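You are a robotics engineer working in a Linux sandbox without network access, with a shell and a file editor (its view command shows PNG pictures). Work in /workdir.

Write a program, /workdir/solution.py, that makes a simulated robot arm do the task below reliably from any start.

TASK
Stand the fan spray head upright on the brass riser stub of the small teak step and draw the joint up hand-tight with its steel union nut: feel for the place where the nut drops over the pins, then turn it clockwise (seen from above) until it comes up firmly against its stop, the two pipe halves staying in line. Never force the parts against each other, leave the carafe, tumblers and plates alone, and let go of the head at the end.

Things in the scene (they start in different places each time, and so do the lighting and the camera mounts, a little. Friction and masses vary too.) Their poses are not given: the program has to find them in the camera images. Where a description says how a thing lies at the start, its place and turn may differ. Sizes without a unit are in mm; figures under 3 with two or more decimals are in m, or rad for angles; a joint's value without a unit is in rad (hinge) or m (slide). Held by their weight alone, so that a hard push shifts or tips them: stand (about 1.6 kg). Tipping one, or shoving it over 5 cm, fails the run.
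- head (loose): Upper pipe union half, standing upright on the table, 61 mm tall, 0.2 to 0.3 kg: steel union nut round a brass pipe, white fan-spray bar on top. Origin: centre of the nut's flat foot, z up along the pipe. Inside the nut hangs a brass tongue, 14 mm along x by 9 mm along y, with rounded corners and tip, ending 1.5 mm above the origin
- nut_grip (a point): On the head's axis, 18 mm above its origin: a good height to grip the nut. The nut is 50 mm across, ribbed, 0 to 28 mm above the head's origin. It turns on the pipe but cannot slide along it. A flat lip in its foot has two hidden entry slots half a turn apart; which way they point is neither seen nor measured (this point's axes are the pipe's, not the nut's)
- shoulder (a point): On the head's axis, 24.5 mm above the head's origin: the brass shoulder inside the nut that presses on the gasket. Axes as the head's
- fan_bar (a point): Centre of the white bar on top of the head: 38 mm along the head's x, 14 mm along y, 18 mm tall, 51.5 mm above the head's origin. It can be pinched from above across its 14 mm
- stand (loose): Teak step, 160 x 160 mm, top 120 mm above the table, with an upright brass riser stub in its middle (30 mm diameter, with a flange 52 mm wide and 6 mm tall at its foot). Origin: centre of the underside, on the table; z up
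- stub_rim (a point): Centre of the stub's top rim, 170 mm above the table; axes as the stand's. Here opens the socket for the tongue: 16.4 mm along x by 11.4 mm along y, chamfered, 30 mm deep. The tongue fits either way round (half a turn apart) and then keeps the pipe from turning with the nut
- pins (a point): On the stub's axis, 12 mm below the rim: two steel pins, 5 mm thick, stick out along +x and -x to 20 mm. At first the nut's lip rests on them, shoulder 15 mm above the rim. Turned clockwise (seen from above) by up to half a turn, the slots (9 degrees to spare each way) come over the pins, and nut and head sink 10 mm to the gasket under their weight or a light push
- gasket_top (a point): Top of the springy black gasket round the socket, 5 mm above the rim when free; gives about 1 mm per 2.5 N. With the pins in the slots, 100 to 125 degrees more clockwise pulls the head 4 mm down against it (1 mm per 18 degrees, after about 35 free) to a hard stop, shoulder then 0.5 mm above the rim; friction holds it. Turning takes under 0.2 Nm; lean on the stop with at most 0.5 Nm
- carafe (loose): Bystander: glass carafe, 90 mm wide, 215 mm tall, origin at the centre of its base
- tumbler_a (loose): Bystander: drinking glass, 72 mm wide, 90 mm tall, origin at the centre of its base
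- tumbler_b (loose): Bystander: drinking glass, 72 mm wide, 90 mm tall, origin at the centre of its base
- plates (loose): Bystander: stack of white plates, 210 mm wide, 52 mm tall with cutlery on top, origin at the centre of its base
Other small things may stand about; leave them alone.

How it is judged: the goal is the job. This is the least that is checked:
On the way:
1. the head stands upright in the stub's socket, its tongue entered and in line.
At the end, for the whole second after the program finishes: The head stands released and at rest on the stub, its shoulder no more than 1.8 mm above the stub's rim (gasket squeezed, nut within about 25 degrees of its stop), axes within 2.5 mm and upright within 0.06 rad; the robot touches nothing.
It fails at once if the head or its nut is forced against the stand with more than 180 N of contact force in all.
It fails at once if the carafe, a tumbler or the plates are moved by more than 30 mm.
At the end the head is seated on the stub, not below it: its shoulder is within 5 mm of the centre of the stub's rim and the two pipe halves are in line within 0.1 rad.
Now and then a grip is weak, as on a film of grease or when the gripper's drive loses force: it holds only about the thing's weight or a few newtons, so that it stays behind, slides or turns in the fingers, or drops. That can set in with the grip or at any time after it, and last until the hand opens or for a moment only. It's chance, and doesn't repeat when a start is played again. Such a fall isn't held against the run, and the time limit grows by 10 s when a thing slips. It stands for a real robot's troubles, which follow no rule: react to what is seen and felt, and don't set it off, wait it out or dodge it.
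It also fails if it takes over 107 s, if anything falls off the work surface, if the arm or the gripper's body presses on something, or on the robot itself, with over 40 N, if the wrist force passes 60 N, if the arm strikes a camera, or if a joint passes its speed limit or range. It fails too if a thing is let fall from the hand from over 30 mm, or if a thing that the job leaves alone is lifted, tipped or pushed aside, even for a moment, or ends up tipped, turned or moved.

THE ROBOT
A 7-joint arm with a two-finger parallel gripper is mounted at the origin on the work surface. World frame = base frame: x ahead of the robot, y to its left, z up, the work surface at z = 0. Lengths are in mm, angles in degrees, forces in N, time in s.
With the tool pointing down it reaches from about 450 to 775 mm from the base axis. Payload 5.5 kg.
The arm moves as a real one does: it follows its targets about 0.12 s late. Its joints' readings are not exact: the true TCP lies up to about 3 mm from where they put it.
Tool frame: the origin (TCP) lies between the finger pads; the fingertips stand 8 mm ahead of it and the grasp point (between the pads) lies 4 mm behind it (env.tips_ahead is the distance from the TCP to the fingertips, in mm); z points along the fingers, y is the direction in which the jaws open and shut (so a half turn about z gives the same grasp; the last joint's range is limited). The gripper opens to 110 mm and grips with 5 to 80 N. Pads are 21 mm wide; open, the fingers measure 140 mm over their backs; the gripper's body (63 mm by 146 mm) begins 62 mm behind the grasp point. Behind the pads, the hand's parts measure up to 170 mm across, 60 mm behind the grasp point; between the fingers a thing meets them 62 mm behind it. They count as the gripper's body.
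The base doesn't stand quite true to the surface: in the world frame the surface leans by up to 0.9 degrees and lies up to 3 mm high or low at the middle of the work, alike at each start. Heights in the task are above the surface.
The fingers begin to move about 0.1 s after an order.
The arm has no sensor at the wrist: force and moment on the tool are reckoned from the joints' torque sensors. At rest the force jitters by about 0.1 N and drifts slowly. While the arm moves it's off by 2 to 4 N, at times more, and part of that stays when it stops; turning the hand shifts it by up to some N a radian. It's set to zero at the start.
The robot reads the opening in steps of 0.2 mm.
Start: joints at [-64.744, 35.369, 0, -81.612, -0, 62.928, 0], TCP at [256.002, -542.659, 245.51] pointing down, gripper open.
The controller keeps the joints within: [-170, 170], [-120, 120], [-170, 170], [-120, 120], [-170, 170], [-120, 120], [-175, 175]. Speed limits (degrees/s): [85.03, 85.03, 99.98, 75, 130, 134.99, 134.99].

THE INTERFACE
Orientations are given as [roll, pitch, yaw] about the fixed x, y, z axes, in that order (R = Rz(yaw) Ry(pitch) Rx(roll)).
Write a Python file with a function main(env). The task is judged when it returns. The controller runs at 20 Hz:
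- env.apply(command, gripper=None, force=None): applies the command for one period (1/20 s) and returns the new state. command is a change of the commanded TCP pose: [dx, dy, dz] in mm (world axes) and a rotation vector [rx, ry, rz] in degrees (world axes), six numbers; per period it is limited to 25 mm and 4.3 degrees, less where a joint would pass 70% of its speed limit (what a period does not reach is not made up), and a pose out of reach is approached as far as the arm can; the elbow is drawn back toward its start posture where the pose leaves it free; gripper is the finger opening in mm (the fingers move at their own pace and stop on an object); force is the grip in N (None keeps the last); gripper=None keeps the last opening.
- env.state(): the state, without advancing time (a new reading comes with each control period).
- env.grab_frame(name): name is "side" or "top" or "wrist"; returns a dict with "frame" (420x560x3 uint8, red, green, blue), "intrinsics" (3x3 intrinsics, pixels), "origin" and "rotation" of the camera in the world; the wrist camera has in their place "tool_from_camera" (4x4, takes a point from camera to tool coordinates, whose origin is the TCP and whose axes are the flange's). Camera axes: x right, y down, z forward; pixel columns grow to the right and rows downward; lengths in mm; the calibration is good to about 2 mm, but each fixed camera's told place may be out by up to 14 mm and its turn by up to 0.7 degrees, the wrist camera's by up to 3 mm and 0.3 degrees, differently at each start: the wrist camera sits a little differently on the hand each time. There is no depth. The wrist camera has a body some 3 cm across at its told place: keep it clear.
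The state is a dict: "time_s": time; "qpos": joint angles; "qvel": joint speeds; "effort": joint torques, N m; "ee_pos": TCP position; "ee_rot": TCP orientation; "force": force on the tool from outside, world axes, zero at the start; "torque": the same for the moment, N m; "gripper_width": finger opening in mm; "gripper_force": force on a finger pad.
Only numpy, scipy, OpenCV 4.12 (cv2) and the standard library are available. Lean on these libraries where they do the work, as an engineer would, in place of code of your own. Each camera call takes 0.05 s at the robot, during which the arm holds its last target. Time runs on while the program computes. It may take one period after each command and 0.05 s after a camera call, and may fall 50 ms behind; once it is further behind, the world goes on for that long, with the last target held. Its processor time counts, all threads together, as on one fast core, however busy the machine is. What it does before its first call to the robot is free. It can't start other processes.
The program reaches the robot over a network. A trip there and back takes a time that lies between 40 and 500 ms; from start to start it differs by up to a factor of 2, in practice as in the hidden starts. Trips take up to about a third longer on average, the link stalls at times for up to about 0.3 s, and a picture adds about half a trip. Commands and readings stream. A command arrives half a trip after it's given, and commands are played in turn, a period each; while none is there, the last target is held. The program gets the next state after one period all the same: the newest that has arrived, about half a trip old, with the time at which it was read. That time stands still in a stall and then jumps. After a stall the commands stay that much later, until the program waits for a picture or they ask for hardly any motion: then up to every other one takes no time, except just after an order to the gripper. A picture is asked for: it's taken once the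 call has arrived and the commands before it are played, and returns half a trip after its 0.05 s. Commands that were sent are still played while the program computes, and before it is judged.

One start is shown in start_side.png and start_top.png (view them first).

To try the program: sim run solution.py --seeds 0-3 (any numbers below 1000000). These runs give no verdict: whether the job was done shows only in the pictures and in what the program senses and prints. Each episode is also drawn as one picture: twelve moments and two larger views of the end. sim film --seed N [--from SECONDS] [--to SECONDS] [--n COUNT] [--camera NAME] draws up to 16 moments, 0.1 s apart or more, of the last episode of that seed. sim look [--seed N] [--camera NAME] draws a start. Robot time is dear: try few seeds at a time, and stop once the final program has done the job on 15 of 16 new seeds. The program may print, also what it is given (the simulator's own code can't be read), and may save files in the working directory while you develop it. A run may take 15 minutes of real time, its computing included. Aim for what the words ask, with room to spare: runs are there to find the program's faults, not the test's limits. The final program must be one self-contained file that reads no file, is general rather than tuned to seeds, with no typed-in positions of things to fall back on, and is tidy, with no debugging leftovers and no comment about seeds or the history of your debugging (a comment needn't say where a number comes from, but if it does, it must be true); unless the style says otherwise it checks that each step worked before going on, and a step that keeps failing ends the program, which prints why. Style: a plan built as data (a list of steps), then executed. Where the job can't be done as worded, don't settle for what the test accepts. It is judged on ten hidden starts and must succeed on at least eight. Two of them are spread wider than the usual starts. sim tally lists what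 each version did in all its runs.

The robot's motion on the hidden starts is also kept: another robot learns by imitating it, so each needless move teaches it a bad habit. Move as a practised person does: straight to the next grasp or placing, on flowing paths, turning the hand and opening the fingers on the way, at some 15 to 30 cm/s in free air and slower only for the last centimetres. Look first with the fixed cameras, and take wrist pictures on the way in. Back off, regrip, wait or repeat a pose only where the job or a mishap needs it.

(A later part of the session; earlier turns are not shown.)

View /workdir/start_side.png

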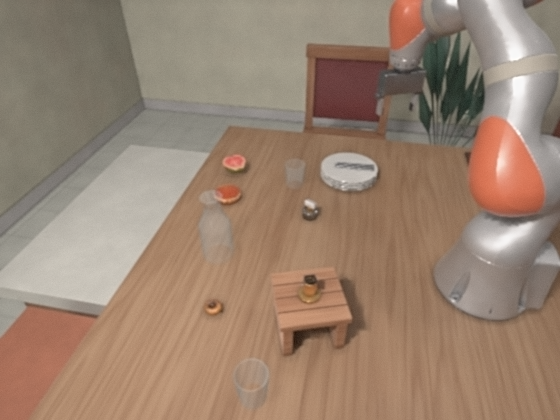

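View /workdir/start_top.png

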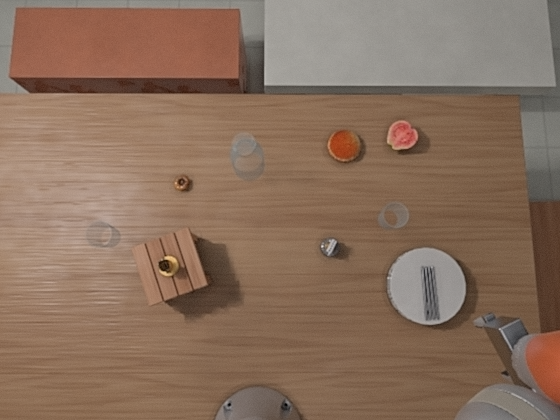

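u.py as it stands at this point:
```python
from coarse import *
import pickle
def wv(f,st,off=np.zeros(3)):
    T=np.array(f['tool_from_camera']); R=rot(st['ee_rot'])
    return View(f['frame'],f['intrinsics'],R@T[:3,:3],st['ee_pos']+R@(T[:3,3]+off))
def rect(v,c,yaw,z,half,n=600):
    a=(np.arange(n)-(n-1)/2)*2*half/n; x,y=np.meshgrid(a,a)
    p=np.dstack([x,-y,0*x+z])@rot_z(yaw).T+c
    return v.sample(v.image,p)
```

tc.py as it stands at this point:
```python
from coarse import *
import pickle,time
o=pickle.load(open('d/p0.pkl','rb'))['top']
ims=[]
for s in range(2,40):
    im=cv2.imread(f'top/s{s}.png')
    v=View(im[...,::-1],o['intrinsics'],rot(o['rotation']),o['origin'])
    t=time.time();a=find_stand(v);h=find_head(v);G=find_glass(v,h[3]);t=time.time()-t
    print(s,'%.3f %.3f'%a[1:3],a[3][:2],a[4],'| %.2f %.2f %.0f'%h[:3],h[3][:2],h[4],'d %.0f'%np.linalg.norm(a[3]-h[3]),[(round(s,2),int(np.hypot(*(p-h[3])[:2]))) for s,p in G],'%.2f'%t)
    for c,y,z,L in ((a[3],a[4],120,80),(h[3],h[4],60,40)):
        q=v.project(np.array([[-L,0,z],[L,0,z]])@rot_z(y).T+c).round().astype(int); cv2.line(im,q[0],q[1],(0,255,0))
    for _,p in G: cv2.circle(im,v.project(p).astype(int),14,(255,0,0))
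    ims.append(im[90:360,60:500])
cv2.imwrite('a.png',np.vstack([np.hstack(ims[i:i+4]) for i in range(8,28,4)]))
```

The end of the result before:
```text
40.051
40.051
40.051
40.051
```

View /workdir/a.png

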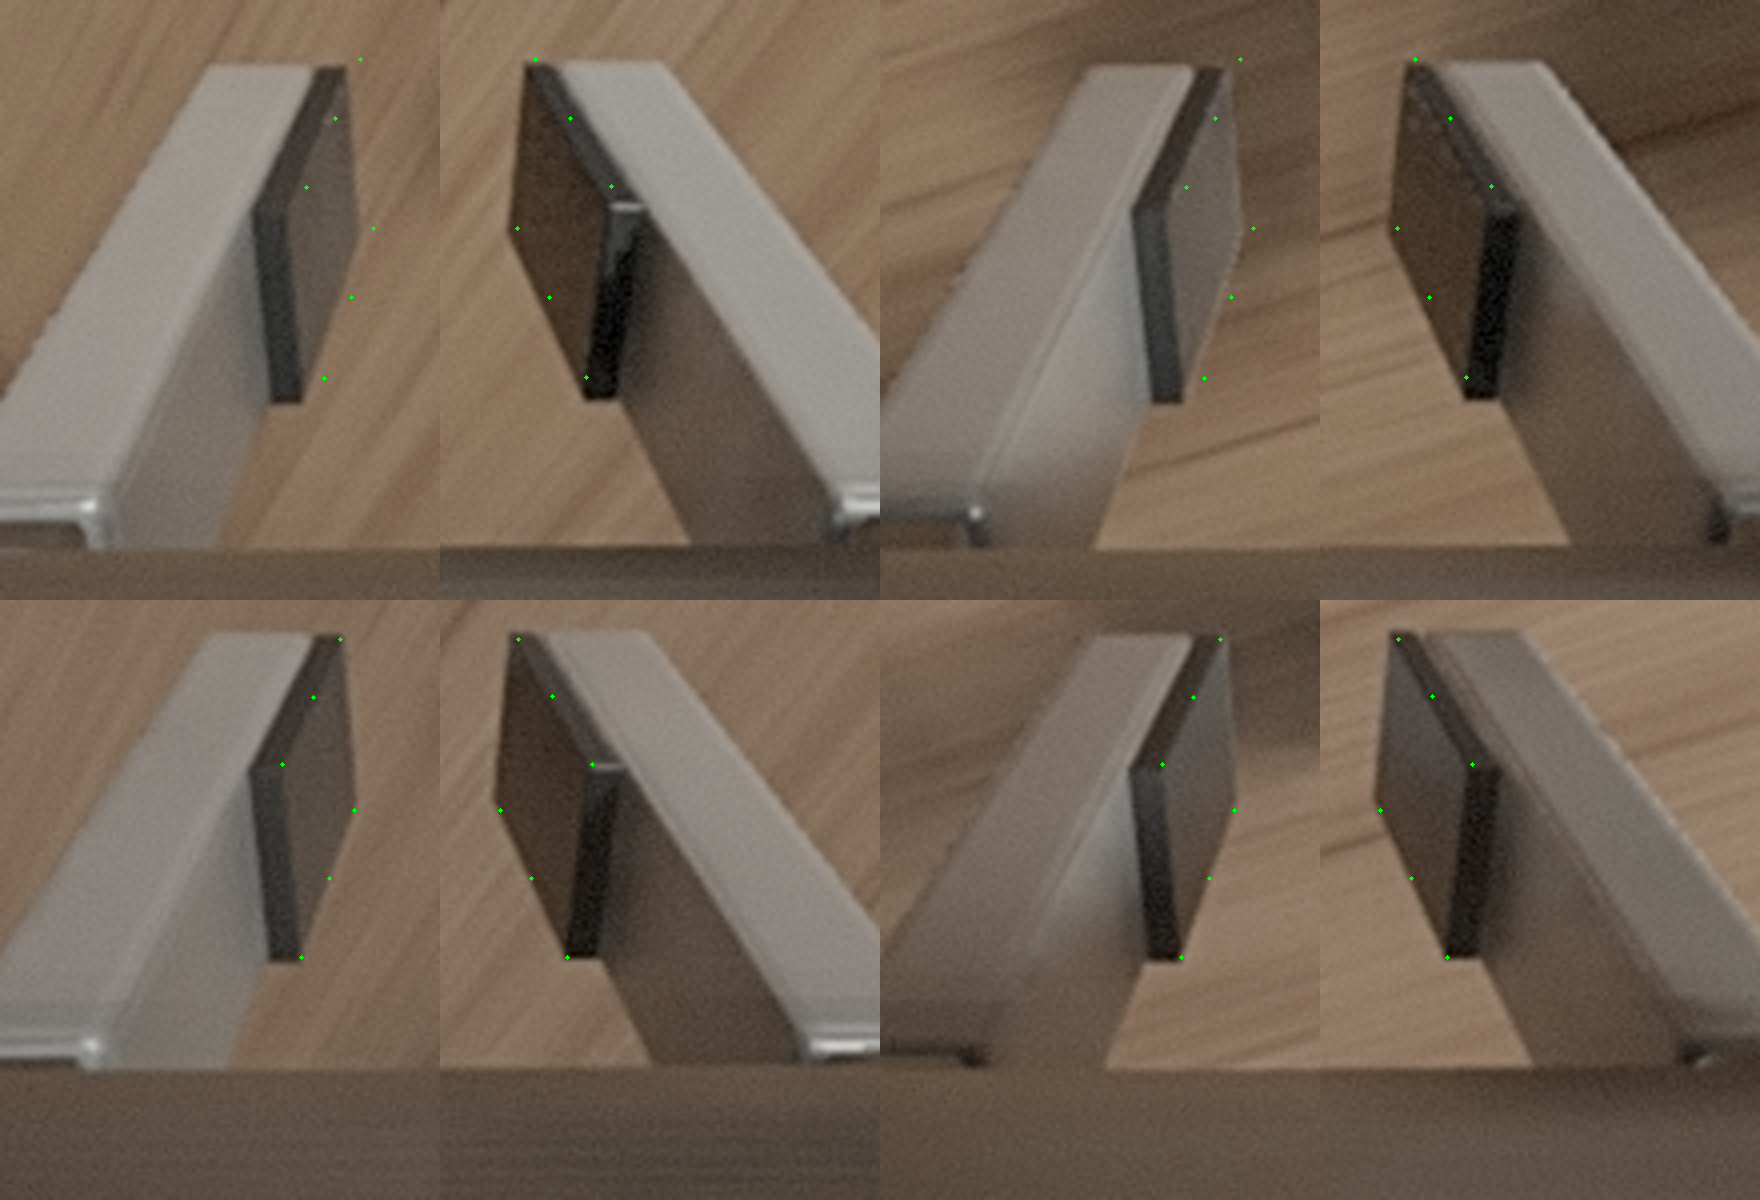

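```bash
cd /workdir; python3 -c "import matplotlib; print(matplotlib.__version__)"; cat > pl.py <<'E'
import numpy as np, cv2
def plot(t,rows,fn='a.png',W=1700,H=190,marks=()):
    out=[]; C=[(200,0,0),(0,140,0),(0,0,220),(0,0,0)]
    for name,ys in rows:
        ys=np.array(ys,float).reshape(len(t),-1); im=np.full((H,W,3),255,'u1'); lo,hi=ys.min(),ys.max()+1e-6
        X=lambda a:(60+(np.asarray(a)-t[0])/(t[-1]-t[0])*(W-70)); Y=lambda a:H-12-(a-lo)/(hi-lo)*(H-24)
        for v in np.linspace(lo,hi,5): cv2.line(im,(60,int(Y(v))),(W,int(Y(v))),(225,)*3); cv2.putText(im,'%.4g'%v,(0,int(Y(v))+4),0,.4,(0,0,0))
        for s in range(int(t[0])+1,int(t[-1])+1): cv2.line(im,(int(X(s)),0),(int(X(s)),H),(235,)*3); cv2.putText(im,str(s),(int(X(s)),H-1),0,.35,(0,0,0))
        for s,m in marks: cv2.line(im,(int(X(s)),0),(int(X(s)),H),(200,120,200)); cv2.putText(im,m,(int(X(s)),26),0,.4,(150,0,150))
        for y,c in zip(ys.T,C): cv2.polylines(im,[np.c_[X(t),Y(y)].astype('i4')],False,c,1,cv2.LINE_AA)
        cv2.putText(im,name,(70,12),0,.5,(0,0,0)); out.append(im)
    cv2.imwrite(fn,np.vstack(out))
E
python3 -c "
from u import *; from pl import *
L=pickle.load(open('d/e0.pkl','rb'))['log']; g=lambda k:np.array([l[3][k] for l in L]); t=g('time_s')
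plot(t,[('fxy',g('force')[:,:2]),('fz',g('force')[:,2]),('tq',g('torque')[:,:2]),('tz,e7',np.c_[g('torque')[:,2],g('effort')[:,6]]),('yaw',[l[2] for l in L]),('z',np.c_[g('ee_pos')[:,2],[l[1][2] for l in L]]),('q3',g('qpos')[:,2])])
"
```

View /workdir/a.png

```text
Traceback (most recent call last):
  File "<string>", line 1, in <module>
    import matplotlib; print(matplotlib.__version__)
    ^^^^^^^^^^^^^^^^^
ModuleNotFoundError: No module named 'matplotlib'
```

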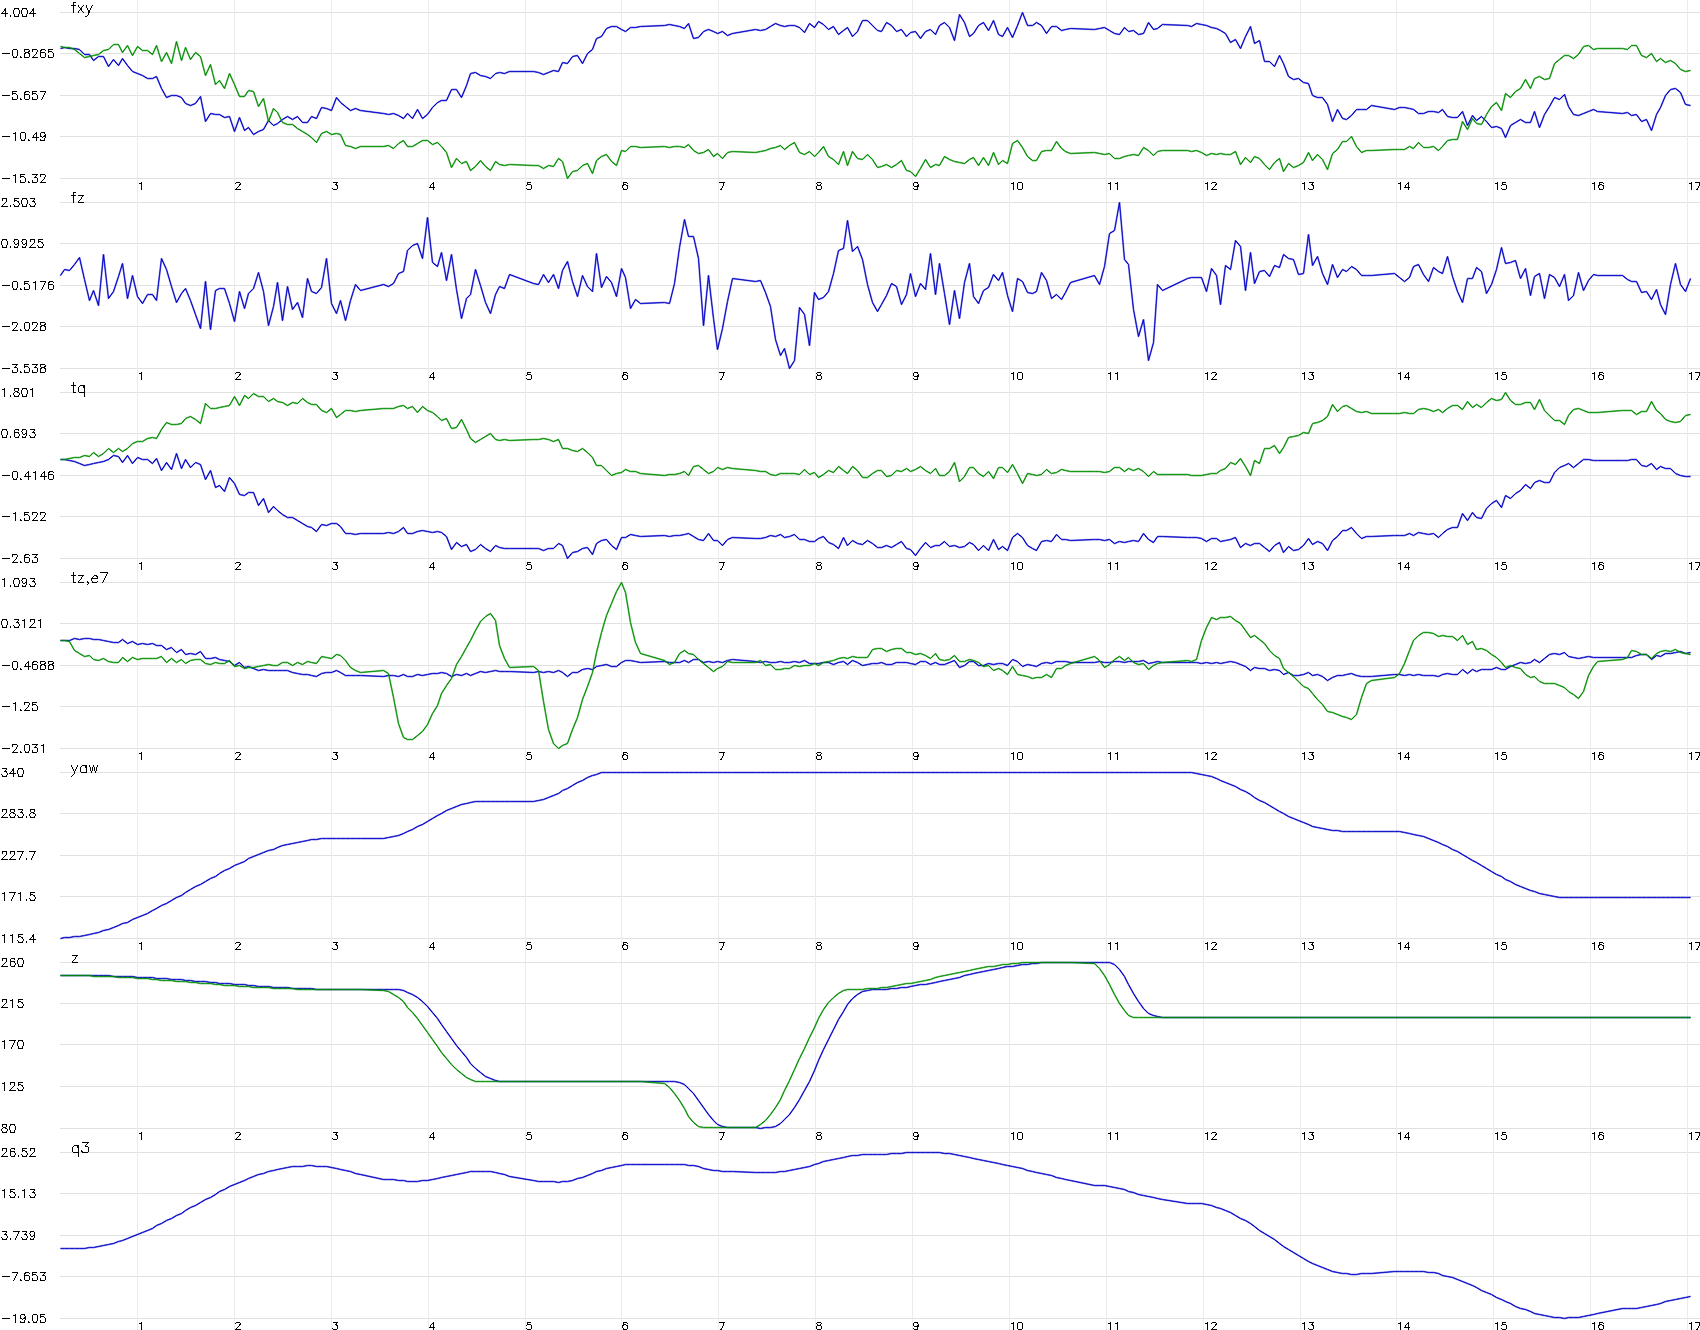

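```bash
cd /workdir; cat > b.py <<'E'
from u import *; from pl import *
np.set_printoptions(precision=3,suppress=True,linewidth=170)
for e in (1,0):
  L=pickle.load(open(f'd/e{e}.pkl','rb'))['log']; g=lambda k:np.array([l[3][k] for l in L]); t=g('time_s')
  y=np.radians(g('ee_rot')[:,2]); W=np.c_[g('force'),g('torque')]; q=np.radians(g('qpos')); 
  for nm,A in (('yaw',np.c_[y*0+1,np.cos(y),np.sin(y)]),('q7',np.c_[y*0+1,np.cos(q[:,6]),np.sin(q[:,6])]),('yaw2',np.c_[y*0+1,np.cos(y),np.sin(y),np.cos(2*y),np.sin(2*y)])):
    for T in (11,99):
      c=np.linalg.lstsq(A[t<T],W[t<T],rcond=None)[0]; r=W-A@c; print(e,nm,T,r.std(0),r[t>11].std(0))
    if nm=='yaw': print(c); rr=r
plot(t,[('fxy',rr[:,:2]),('fz',rr[:,2]),('tq',rr[:,3:5]),('tz',rr[:,5]),('tz raw',W[:,5]),('yaw',[l[2] for l in L]),('q7v',g('qvel')[:,6])])
E
python3 b.py
```

View /workdir/a.png

```text
1 yaw 11 [0.7   0.77  0.88  0.111 0.101 0.04 ] [0.677 0.628 0.822 0.086 0.094 0.037]
1 yaw 99 [0.699 0.766 0.878 0.111 0.1   0.039] [0.67  0.601 0.82  0.086 0.091 0.033]
[[ 3.961  2.522  0.131  0.394 -0.606 -0.184]
 [-0.298  3.482 -0.094  0.525  0.05   0.013]
 [-3.721 -0.925 -0.313 -0.14   0.546  0.275]]
1 q7 11 [2.04  1.017 0.891 0.159 0.305 0.136] [2.931 0.771 0.832 0.134 0.441 0.196]
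1 q7 99 [1.439 0.992 0.884 0.152 0.214 0.092] [1.371 0.616 0.82  0.099 0.204 0.082]
1 yaw2 11 [0.707 0.773 0.879 0.111 0.102 0.038] [0.712 0.633 0.822 0.086 0.099 0.034]
1 yaw2 99 [0.698 0.766 0.877 0.11  0.1   0.038] [0.675 0.6   0.822 0.086 0.093 0.03 ]
0 yaw 11 [0.7   0.786 0.85  0.127 0.106 0.031] [0.854 0.756 0.745 0.125 0.124 0.034]
0 yaw 99 [0.699 0.777 0.845 0.126 0.106 0.03 ] [0.851 0.718 0.732 0.121 0.124 0.033]
[[-2.017 -6.864 -0.574 -1.163  0.335 -0.317]
 [ 5.888 -4.148 -0.062 -0.73  -0.998  0.015]
 [ 4.182  5.654 -0.242  0.979 -0.747  0.349]]
0 q7 11 [2.579 1.583 0.848 0.273 0.455 0.134] [3.831 1.812 0.739 0.323 0.681 0.193]
0 q7 99 [1.904 1.383 0.843 0.235 0.332 0.098] [1.837 1.265 0.727 0.221 0.316 0.093]
0 yaw2 11 [0.703 0.757 0.842 0.122 0.106 0.03 ] [0.874 0.704 0.74  0.118 0.126 0.033]
0 yaw2 99 [0.697 0.749 0.829 0.121 0.106 0.03 ] [0.853 0.682 0.723 0.116 0.124 0.033]
```

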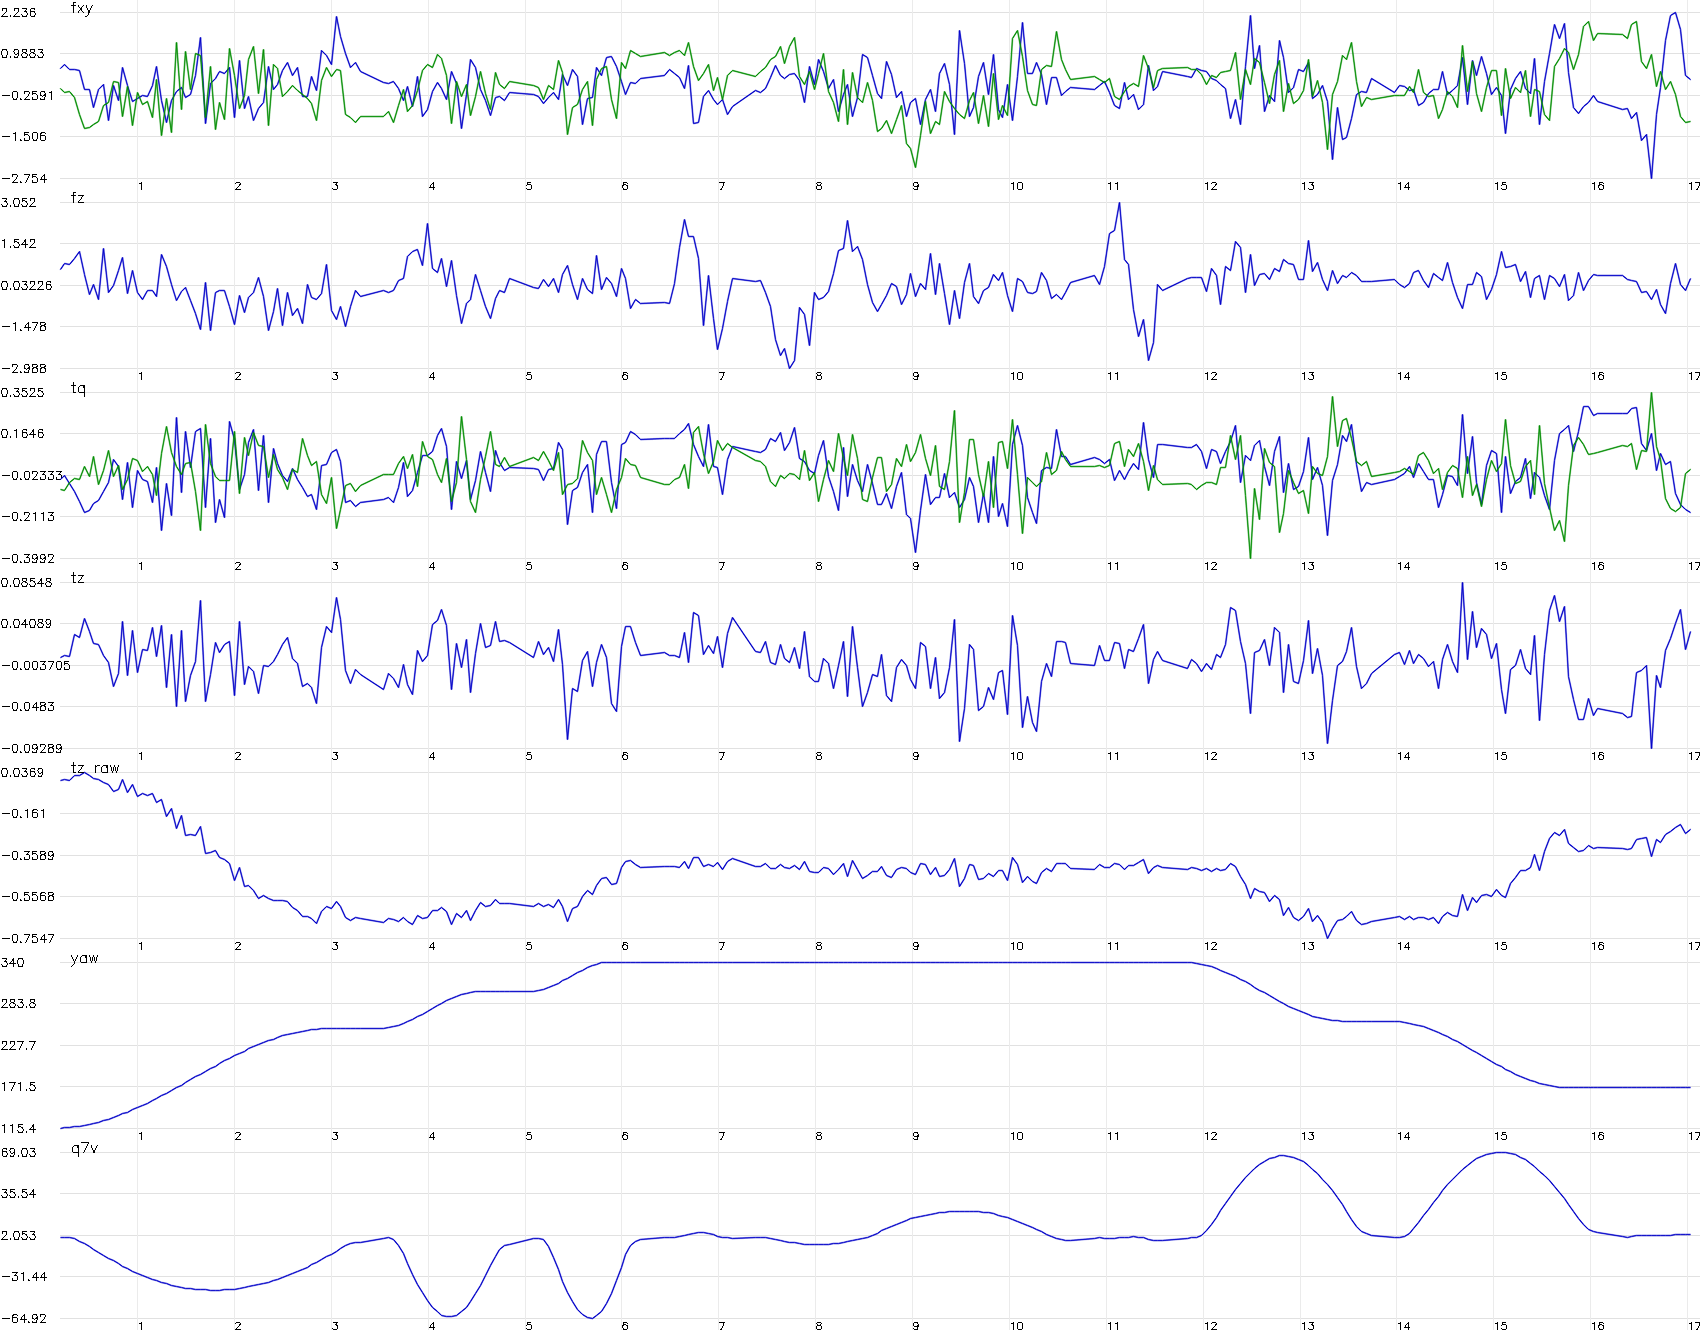

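```bash
cd /workdir; cat > p1.py <<'E'
"""Stand the fan spray head on the riser stub and draw its union nut up hand-tight.

The top camera finds the parts roughly. One wrist picture on the way in places the head, and a
second one places the held head and the stub relative to each other. The rest is done by feel.
Units: mm, degrees, N, N m, s. A pose is [x, y, z, roll, pitch, yaw].
"""
from collections import namedtuple
from dataclasses import dataclass, field

import cv2
import numpy as np
from scipy import ndimage
from scipy.interpolate import BPoly
from scipy.optimize import least_squares
from scipy.spatial.transform import Rotation

PERIOD = 0.05
UP = np.array([0.0, 0.0, 1.0])

# The parts. Heights are above each part's own origin.
NUT_WIDTH = 50.0
NUT_TOP = 28.0
SHOULDER = 24.5
STEP_TOP = 120.0
RIM = 170.0
GASKET_TOP = 175.0
FOOT_ON_PINS = RIM + 15.0 - SHOULDER      # height of the nut's foot at each stage of the joint
FOOT_ON_GASKET = GASKET_TOP - SHOULDER
FOOT_TIGHT = RIM + 0.5 - SHOULDER


class StepFailed(Exception):
    """A step did not work; `resume` names the step of the plan to take up again."""

    def __init__(self, why, resume=None):
        super().__init__(why)
        self.resume = resume


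# ---------------------------------------------------------------- geometry

def rotation(rpy):
    return Rotation.from_euler("xyz", rpy, degrees=True).as_matrix()


def hand_axes(yaw):
    return rotation([180, 0, yaw])


def upright(position, yaw):
    return np.r_[position, 0.0, 0.0, yaw]


def place(pose, points):
    return points @ rotation(pose[3:]).T + pose[:3]


def turned(points, yaws):
    """The points turned about z by each yaw: shape (yaws, points, 3)."""
    c, s = np.cos(np.radians(yaws))[:, None], np.sin(np.radians(yaws))[:, None]
    x, y, z = np.transpose(points)
    return np.stack([c * x - s * y, s * x + c * y, z + 0 * c], axis=-1)


def lattice(xs, ys, zs):
    return np.stack(np.meshgrid(xs, ys, zs, indexing="ij"), axis=-1).reshape(-1, 3).astype(float)


def wrap(angle, period):
    return (angle + period / 2) % period - period / 2


def bearing(position):
    return np.degrees(np.arctan2(position[1], position[0]))


class View:
    """A picture, and where its camera stands in some frame."""

    def __init__(self, image, intrinsics, axes, origin):
        self.image = np.asarray(image, np.float32)
        self.intrinsics = np.asarray(intrinsics)
        self.axes = axes
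        self.origin = np.asarray(origin, float)

    def project(self, points):
        q = (points - self.origin) @ (self.axes @ self.intrinsics.T)
        return q[..., :2] / q[..., 2:]

    def sample(self, layer, points):
        """The layer's values at a two-dimensional array of 3D points."""
        return cv2.remap(layer, self.project(points).astype(np.float32), None,
                         cv2.INTER_LINEAR, borderMode=cv2.BORDER_REPLICATE)


# ---------------------------------------------------------------- top camera: rough places

CELL = 2.5


def table_grid(height):
    x, y = np.meshgrid(np.arange(280, 880, CELL), np.arange(-560, 560, CELL), indexing="ij")
    return np.dstack([x, y, np.full_like(x, height)])


def ring_mean(layer, inner, outer):
    n = int(outer / CELL) + 1
    radius = CELL * np.hypot(*np.mgrid[-n:n + 1, -n:n + 1])
    kernel = ((radius >= inner) & (radius <= outer)).astype(np.float32)
    return cv2.filter2D(layer, -1, kernel / kernel.sum(), borderType=cv2.BORDER_REPLICATE)


def peaks(score, grid, count, apart):
    """The best local maxima, as (score, place on the table)."""
    found = np.argwhere(score == ndimage.maximum_filter(score, int(2 * apart / CELL) + 1))
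    found = found[np.argsort(-score[tuple(found.T)])[:count]]
    return [(score[i, j], grid[i, j] * [1, 1, 0]) for i, j in found]


class Overview:
    """Finds things in the top picture by how grey or yellow they are beside the wooden table."""

    def __init__(self, shot):
        self.view = View(shot["frame"], shot["intrinsics"], rotation(shot["rotation"]), shot["origin"])
        red, green, blue = cv2.split(np.log(cv2.GaussianBlur(self.view.image, (0, 0), 0.8) + 4))
        table = table_grid(0)[::6, ::6]
        warmth = np.median(self.view.sample(red - blue, table))
        tint = np.median(self.view.sample(green - blue, table))
        self.grey = np.clip(1 - (red - blue) / warmth, -0.1, 1)
        self.yellow = (green - blue) - (red - blue) * tint / warmth
        self.light = np.log(self.view.image.mean(axis=2) + 4)

    def stripes(self, centre, points, aside, sign):
        """Best (contrast, pose) of bright (sign 1) or dark (-1) stripes along x near a centre."""
        yaws = np.arange(-90, 90, 2.0)
        on, left, right = (turned(points + [0, dy, 0], yaws) for dy in (0, aside, -aside))
        best = []
        for at in centre + lattice((-3, 0, 3), (-3, 0, 3), [0]):
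            a, b, c = (sign * self.view.sample(self.light, p + at) for p in (on, left, right))
            contrast = (a - np.maximum(b, c)).clip(-0.1, 0.4).mean(axis=1)
            best.append((contrast.max(), upright(at, yaws[contrast.argmax()])))
        return max(best, key=lambda found: found[0])

    def stand(self):
        """A yellow flange with three dark slat gaps round it."""
        grid = table_grid(STEP_TOP + 6)
        yellow = self.view.sample(self.yellow, grid)
        gaps = lattice(np.arange(-72, 73, 6), (-40, 0, 40), [STEP_TOP])
        gaps = gaps[np.hypot(gaps[:, 0], gaps[:, 1]) > 35]
        found = []
        for brass, centre in peaks(ring_mean(yellow, 0, 26) - ring_mean(yellow, 32, 48), grid, 3, 40):
            contrast, pose = self.stripes(centre, gaps, 6, -1)
            found.append((brass * max(contrast, 0), pose))
        score, pose = max(found, key=lambda candidate: candidate[0])
        return pose if score > 0.002 else None

    def head(self):
        """A small grey disc with a white bar across it."""
        grid = table_grid(NUT_TOP)
        grey = self.view.sample(self.grey, grid)
        bar = lattice(np.arange(-16, 17, 4), (-2, 2), [60])
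        found = []
        for disc, centre in peaks(ring_mean(grey, 8, 22) - 1.5 * ring_mean(grey.clip(0), 34, 46), grid, 3, 40):
            contrast, pose = self.stripes(centre, bar, 10, 1)
            found.append((disc + contrast, pose))
        score, pose = max(found, key=lambda candidate: candidate[0])
        return pose if score > 0.45 else None

    def glassware(self, head):
        """Cylinders (centre, radius, height) round the carafe and whatever looks like a tumbler."""
        plates = cv2.morphologyEx((self.grey > 0.7).astype(np.uint8), cv2.MORPH_OPEN,
                                  cv2.getStructuringElement(cv2.MORPH_ELLIPSE, (45, 45)))
        others = cv2.dilate(plates, np.ones((7, 7), np.uint8))
        cv2.circle(others, self.view.project(head[:3] + NUT_TOP * UP).round().astype(int), 13, 1, -1)
        grey = np.where(others, 0, self.grey).astype(np.float32)

        def blobs(height, radius, count):
            grid = table_grid(height)
            layer = self.view.sample(grey, grid)
            score = ring_mean(layer, 0, radius) - ring_mean(layer.clip(0), radius + 20, radius + 37)
            return [centre for strength, centre in peaks(score, grid, count, 60) if strength > 0.1]

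        carafe = [(centre, 48, 215) for centre in blobs(125, 50, 1)]
        return carafe + [(centre, 38, 90) for centre in blobs(55, 38, 5)]


# ---------------------------------------------------------------- wrist camera: exact poses

# Points on a model's edge, the directions across and along it, the picture cue that shows it
# (higher inside the edge) and its weight in the fit.
Edge = namedtuple("Edge", "points across along cue weight")
BODY_ROW = 389       # the gripper's body hides the picture below this row


def circle(centre, radius, count, cue, weight=1.0):
    angle = np.linspace(0, 2 * np.pi, count, endpoint=False)
    outward = np.c_[np.cos(angle), np.sin(angle), 0 * angle]
    return Edge(centre + radius * outward, outward, np.cross(UP, outward), cue, weight)


def segment(start, end, across, count, cue, weight=1.0):
    along = np.subtract(end, start) / np.linalg.norm(np.subtract(end, start))
    return Edge(np.linspace(start, end, count), np.tile(across, (count, 1)),
                np.tile(along, (count, 1)), cue, weight)


def unhidden(edge, eye, low, high):
    """The part of an edge that the box from low to high does not hide from the eye."""
    ray = eye - edge.points + 1e-9
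    a, b = (low - edge.points) / ray, (high - edge.points) / ray
    seen = np.minimum(a, b).max(axis=1).clip(0) >= np.maximum(a, b).min(axis=1)
    return Edge(edge.points[seen], edge.across[seen], edge.along[seen], edge.cue, edge.weight)


def head_edges(eye):
    """The top rim of the nut, and the five dark nozzles on the bar."""
    rim = unhidden(circle(NUT_TOP * UP, 25.4, 96, "steel"), eye, (-21, -9, 41), (21, 9, 62))
    return [rim] + [circle((7.03 * i, 0, 62.2), 2.1, 10, "dark") for i in range(-2, 3)]


def stand_edges(eye):
    """The gasket's outline, the flange, and the outline and slat gaps of the step's top."""
    gasket, step = [], [circle((STEP_TOP + 6) * UP, 25.9, 64, "brass")]
    for out in np.array([(1, 0, 0), (0, 1, 0), (-1, 0, 0), (0, -1, 0)]):
        side = np.cross(UP, out)
        middle, half = out * [12.9, 10.85, 0], abs(side @ [10, 7, 0])
        middle += UP * (RIM + 0.5 if (eye - middle) @ out > 0 else GASKET_TOP)
        gasket.append(segment(middle - half * side, middle + half * side, out, 14, "rubber"))
        middle = out * [80, 78.85, 0] + STEP_TOP * UP
        step.append(segment(middle - 72 * side, middle + 72 * side, out, 24, "border", 0.5))
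    for y, x0, x1 in ((-40.1, -66, 66), (40.1, -66, 66), (0, -66, -34), (0, 34, 66)):
        step.append(segment((x0, y, STEP_TOP), (x1, y, STEP_TOP), (0, 1, 0), (x1 - x0) // 4, "gap", 0.7))
    return gasket + [unhidden(edge, eye, (-17, -17, 135), (17, 17, 176)) for edge in step]


def pad_edges(opening):
    """Outlines of the two finger pads and the fingertips, in the tool frame."""
    edges = []
    for side in (1, -1):
        face, inward = side * opening / 2, (0, -side, 0)
        edges += [segment((-8, face, 8), (8, face, 8), inward, 12, "border"),
                  segment((10.5, face, 6), (10.5, face, -14), inward, 12, "border"),
                  segment((-10.5, face + side, 8), (-10.5, face + 11 * side, 8), (-1, 0, 0), 14, "border"),
                  segment((10.5, face + 0.5 * side, -16), (10.5, face + 2 * side, -16), (1, 0, 0), 6, "dark")]
    return edges


class Closeup:
    """Fits edge models to a wrist picture."""

    def __init__(self, image):
        image = np.asarray(image, np.float32)
        red, green, blue = cv2.split(image)
        log_red, log_green, log_blue = cv2.split(np.log(image + 8))
        self.cues = {"steel": (blue - 0.6 * red) / 40,
                     "dark": -(red + green + blue) / 300,
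                     "rubber": (0.6 * blue - red) / 40,
                     "brass": (green - 0.55 * red - 0.45 * blue) / 12,
                     "gap": -log_green,
                     "border": cv2.merge([log_green, 3 * (log_red - log_green), 3 * (log_green - log_blue)])}
        self.open = np.zeros(red.shape, np.float32)
        self.open[3:BODY_ROW, 3:-3] = 1

    def cover(self, view, corners):
        """Leave what lies behind a convex body out of the fits that follow."""
        cv2.fillConvexPoly(self.open, cv2.convexHull(view.project(corners).astype(np.int32)), 0)

    def search(self, view, model, pose, shifts, turns=(0,)):
        """The shifted and turned pose at which the model's outlines enclose the right colours."""
        best = []
        for turn in turns:
            trial, score = pose + upright((0, 0, 0), turn), 0
            for edge in model((view.origin - trial[:3]) @ rotation(trial[3:])):
                if edge.cue not in ("border", "gap") and len(edge.points):
                    inner, outer = (place(trial, (edge.points + d * edge.across)[::2]) + shifts[:, None]
                                    for d in (-1.5, 1.5))
                    step = view.sample(self.cues[edge.cue], inner) - view.sample(self.cues[edge.cue], outer)
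                    score = score + (step.clip(-0.6, 0.6) * view.sample(self.open, inner)).sum(axis=1)
            best.append((score.max(), trial + upright(shifts[score.argmax()], 0)))
        return max(best, key=lambda found: found[0])[1]

    def match(self, view, edge, pose, reach):
        """For each point: whether it is in sight, whether an edge was found within reach, the
        pixel of that edge, and its weighted normal in the picture."""
        pitch, margin = 0.2, 7
        offsets = pitch * np.arange(-round(reach / pitch) - margin, round(reach / pitch) + margin + 1)
        rays = place(pose, edge.points[:, None] + edge.across[:, None] * offsets[:, None])
        profile = view.sample(self.cues[edge.cue], rays)
        if edge.cue == "gap":
            response = -50 * ndimage.gaussian_filter1d(profile, 5, 1, order=2, mode="nearest")
        elif edge.cue == "border":
            response = 15 * np.linalg.norm(ndimage.gaussian_filter1d(profile, 3, 1, order=1, mode="nearest"), axis=2)
        else:
            response = -7 * ndimage.gaussian_filter1d(profile, 2.5, 1, order=1, mode="nearest")
        peak = response[:, margin:-margin].argmax(axis=1) + margin
        before, top, after = (response[np.arange(len(peak)), peak + i] for i in (-1, 0, 1))
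        shift = offsets[peak] + pitch / 2 * ((before - after) / np.minimum(before - 2 * top + after, -1e-9)).clip(-1, 1)
        at = edge.points + edge.across * shift[:, None]
        pixel = view.project(place(pose, at))
        tangent = view.project(place(pose, at + edge.along)) - pixel
        normal = edge.weight * tangent[:, ::-1] * [-1, 1] / np.linalg.norm(tangent, axis=1, keepdims=True)
        in_sight = view.sample(self.open, place(pose, at)[None])[0] > 0.9
        return in_sight, in_sight & (top > 0.12) & (top >= before) & (top >= after), pixel, normal

    def fit(self, view, model, guess, spread, reaches=(3, 1.6, 1)):
        """The pose that lays the model on the picture's edges, and the share of them that agree.
        `spread` says how far each number of the pose is expected to lie from the guess."""
        pose = guess
        for reach in reaches:
            edges = [e for e in model((view.origin - pose[:3]) @ rotation(pose[3:])) if len(e.points)]
            in_sight, found, pixels, normals = map(np.concatenate, zip(*(self.match(view, e, pose, reach) for e in edges)))
            if found.sum() < 25:
                return guess, 0.0
            points, pixels, normals = np.concatenate([e.points for e in edges])[found], pixels[found], normals[found]

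            def errors(scaled):
                misses = (view.project(place(guess + scaled * spread, points)) - pixels) * normals
                return np.r_[misses.sum(axis=1), scaled]

            result = least_squares(errors, (pose - guess) / spread, loss="soft_l1" if reach > 2 else "cauchy",
                                   f_scale=0.6, x_scale="jac", max_nfev=12)
            pose = guess + result.x * spread
        return pose, (abs(result.fun[:-6]) < 1).sum() / in_sight.sum()

E
cat > tp.py <<'E'
exec(open('p1.py').read())
import pickle,time
np.set_printoptions(precision=2,suppress=True,linewidth=170)
o=pickle.load(open('d/p0.pkl','rb'))['top']; ims=[]
for s in range(2,40):
    im=cv2.imread(f'top/s{s}.png'); t=time.time(); O=Overview({**o,'frame':im[...,::-1]}); S=O.stand(); H=O.head(); G=O.glassware(H)
    print(s,S[[0,1,5]],H[[0,1,5]],'%.2f'%(time.time()-t))
    for c,r,h in G:
        for z in (0,h): cv2.polylines(im,[O.view.project(circle(c+z*UP,r,24,0).points).round().astype('i4')],True,(255,0,0) if h<100 else (0,0,255))
    ims.append(im[90:360,60:500])
cv2.imwrite('a.png',np.vstack([np.hstack(ims[i:i+4]) for i in range(8,28,4)]))
for e in 0,1:
  for tag,f,st in pickle.load(open(f'd/e{e}.pkl','rb'))['pics']:
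    T=np.array(f['tool_from_camera']); v=View(f['frame'],f['intrinsics'],T[:3,:3],T[:3,3]); C=Closeup(f['frame'])
    print(e,tag,*C.fit(v,lambda eye:pad_edges(st['gripper_width']),np.zeros(6),np.array([2,2,2,.01,.01,.01]),(4,2,1)))
E
python3 tp.py
```

View /workdir/a.png

```text
2 [553. 113. -26.] [635.5 -98.  -14. ] 0.13
3 [ 439.5 -155.     2. ] [424.5 143.    0. ] 0.12
4 [520.5 233.  -26. ] [570.5 -82.  -14. ] 0.11
5 [ 485.5 -240.   -12. ] [618.  60. -44.] 0.11
6 [523.  150.5  -8. ] [ 528. -165.   -4.] 0.11
7 [ 443.  -102.5  -18. ] [550.5 105.5   2. ] 0.11
8 [520. 258.  14.] [ 523. -253.  -26.] 0.11
9 [ 618. -200.   16.] [530. 153.  36.] 0.11
10 [537.   50.5 -22. ] [497.5 -89.5  32. ] 0.11
11 [587.5 113.  -28. ] [ 493.  -197.5  -44. ] 0.11
12 [ 430. -112.  -20.] [558.  260.5 -24. ] 0.11
13 [ 512.5 -237.5  -14. ] [585.  225.5 -20. ] 0.11
14 [ 658.  -192.5   18. ] [658.  249.5  82. ] 0.12
15 [513.   87.5 -28. ] [ 490.5 -237.5  -24. ] 0.11
16 [ 450.5 -105.    -8. ] [580.  160.5  36. ] 0.11
17 [610. 138. -10.] [ 630.5 -175.    -2. ] 0.11
18 [ 674.5 -212.   -26. ] [529.5 238.    6. ] 0.11
19 [512.5 -92.5 -26. ] [430. 118.  -2.] 0.11
20 [ 577.5 -137.5    0. ] [500.  100.5  26. ] 0.11
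21 [517.5 102.5 -24. ] [ 590.5 -110.5  -34. ] 0.11
22 [ 433. -215.    8.] [497.   12.5  22. ] 0.11
23 [570.  93. -24.] [ 664.5 -107.5   -6. ] 0.11
24 [ 490.  -119.5   -2. ] [542.5  75.5 -22. ] 0.11
25 [527.   3.  -6.] [ 562.5 -147.5   36. ] 0.11
26 [590.5 203.   10. ] [ 534.5 -262.   -28. ] 0.11
27 [ 667.5 -222.5  -12. ] [548.  210.5 -46. ] 0.11
28 [518.  80. -28.] [575.5 -82.   30. ] 0.14
29 [425.5 108.  -12. ] [ 469.5 -207.    -2. ] 0.12
30 [455.5  85.5   6. ] [ 523.  -142.5  -36. ] 0.12
31 [ 517. -152.   -4.] [605.5  77.5 -56. ] 0.11
32 [664.5 -82.  -10. ] [487.5 178.    2. ] 0.11
33 [ 508.  -177.5  -16. ] [640.5 215.5  -2. ] 0.11
34 [444.5 153.    6. ] [ 505. -115.   26.] 0.11
35 [ 455.5 -305.5   26. ] [563.   55.5  26. ] 0.11
36 [410.5 250.5  -6. ] [ 620. -195.   26.] 0.11
37 [ 453. -230.   12.] [610.5 112.5 -52. ] 0.11
38 [465.5 123.    6. ] [ 535.5 -302.5  -20. ] 0.11
39 [ 609.5 -242.5  -12. ] [563. 123. -38.] 0.11
0 h [ 2.01 -1.34 -1.09 -0.    0.   -0.  ] 0.8068181818181818
0 h [ 1.99 -1.34 -1.15 -0.    0.   -0.  ] 0.7954545454545454
0 h [-1.48  0.71 -7.24 -0.    0.   -0.  ] 0.4090909090909091
0 h [ 2.61 -1.67 -0.09 -0.   -0.   -0.  ] 0.8295454545454546
0 s [-1.22  0.68 -7.06 -0.    0.   -0.  ] 0.5113636363636364
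0 s [ 2.4  -1.51 -0.61 -0.    0.   -0.  ] 0.75
0 s [ 1.79 -1.34 -0.83 -0.   -0.   -0.  ] 0.625
0 s [ 2.07 -1.37 -1.35 -0.    0.   -0.  ] 0.7613636363636364
0 s [ 2.   -1.39 -1.37 -0.    0.   -0.  ] 0.7613636363636364
1 h [-0.01 -0.47  2.28 -0.    0.   -0.  ] 0.8068181818181818
1 h [-0.05 -0.45  2.16 -0.    0.   -0.  ] 0.8295454545454546
1 h [ 0.21 -0.45  1.58 -0.   -0.   -0.  ] 0.7386363636363636
1 h [ 0.17 -0.52  2.2  -0.    0.   -0.  ] 0.7727272727272727
1 s [ 0.1  -0.48  2.14 -0.    0.   -0.  ] 0.7045454545454546
1 s [ 0.16 -0.48  1.85 -0.   -0.   -0.  ] 0.7613636363636364
1 s [-0.01 -0.47  2.37 -0.    0.   -0.  ] 0.8295454545454546
1 s [ 0.05 -0.48  2.09 -0.    0.   -0.  ] 0.7727272727272727
1 s [ 0.05 -0.48  1.92 -0.    0.   -0.  ] 0.7954545454545454
```

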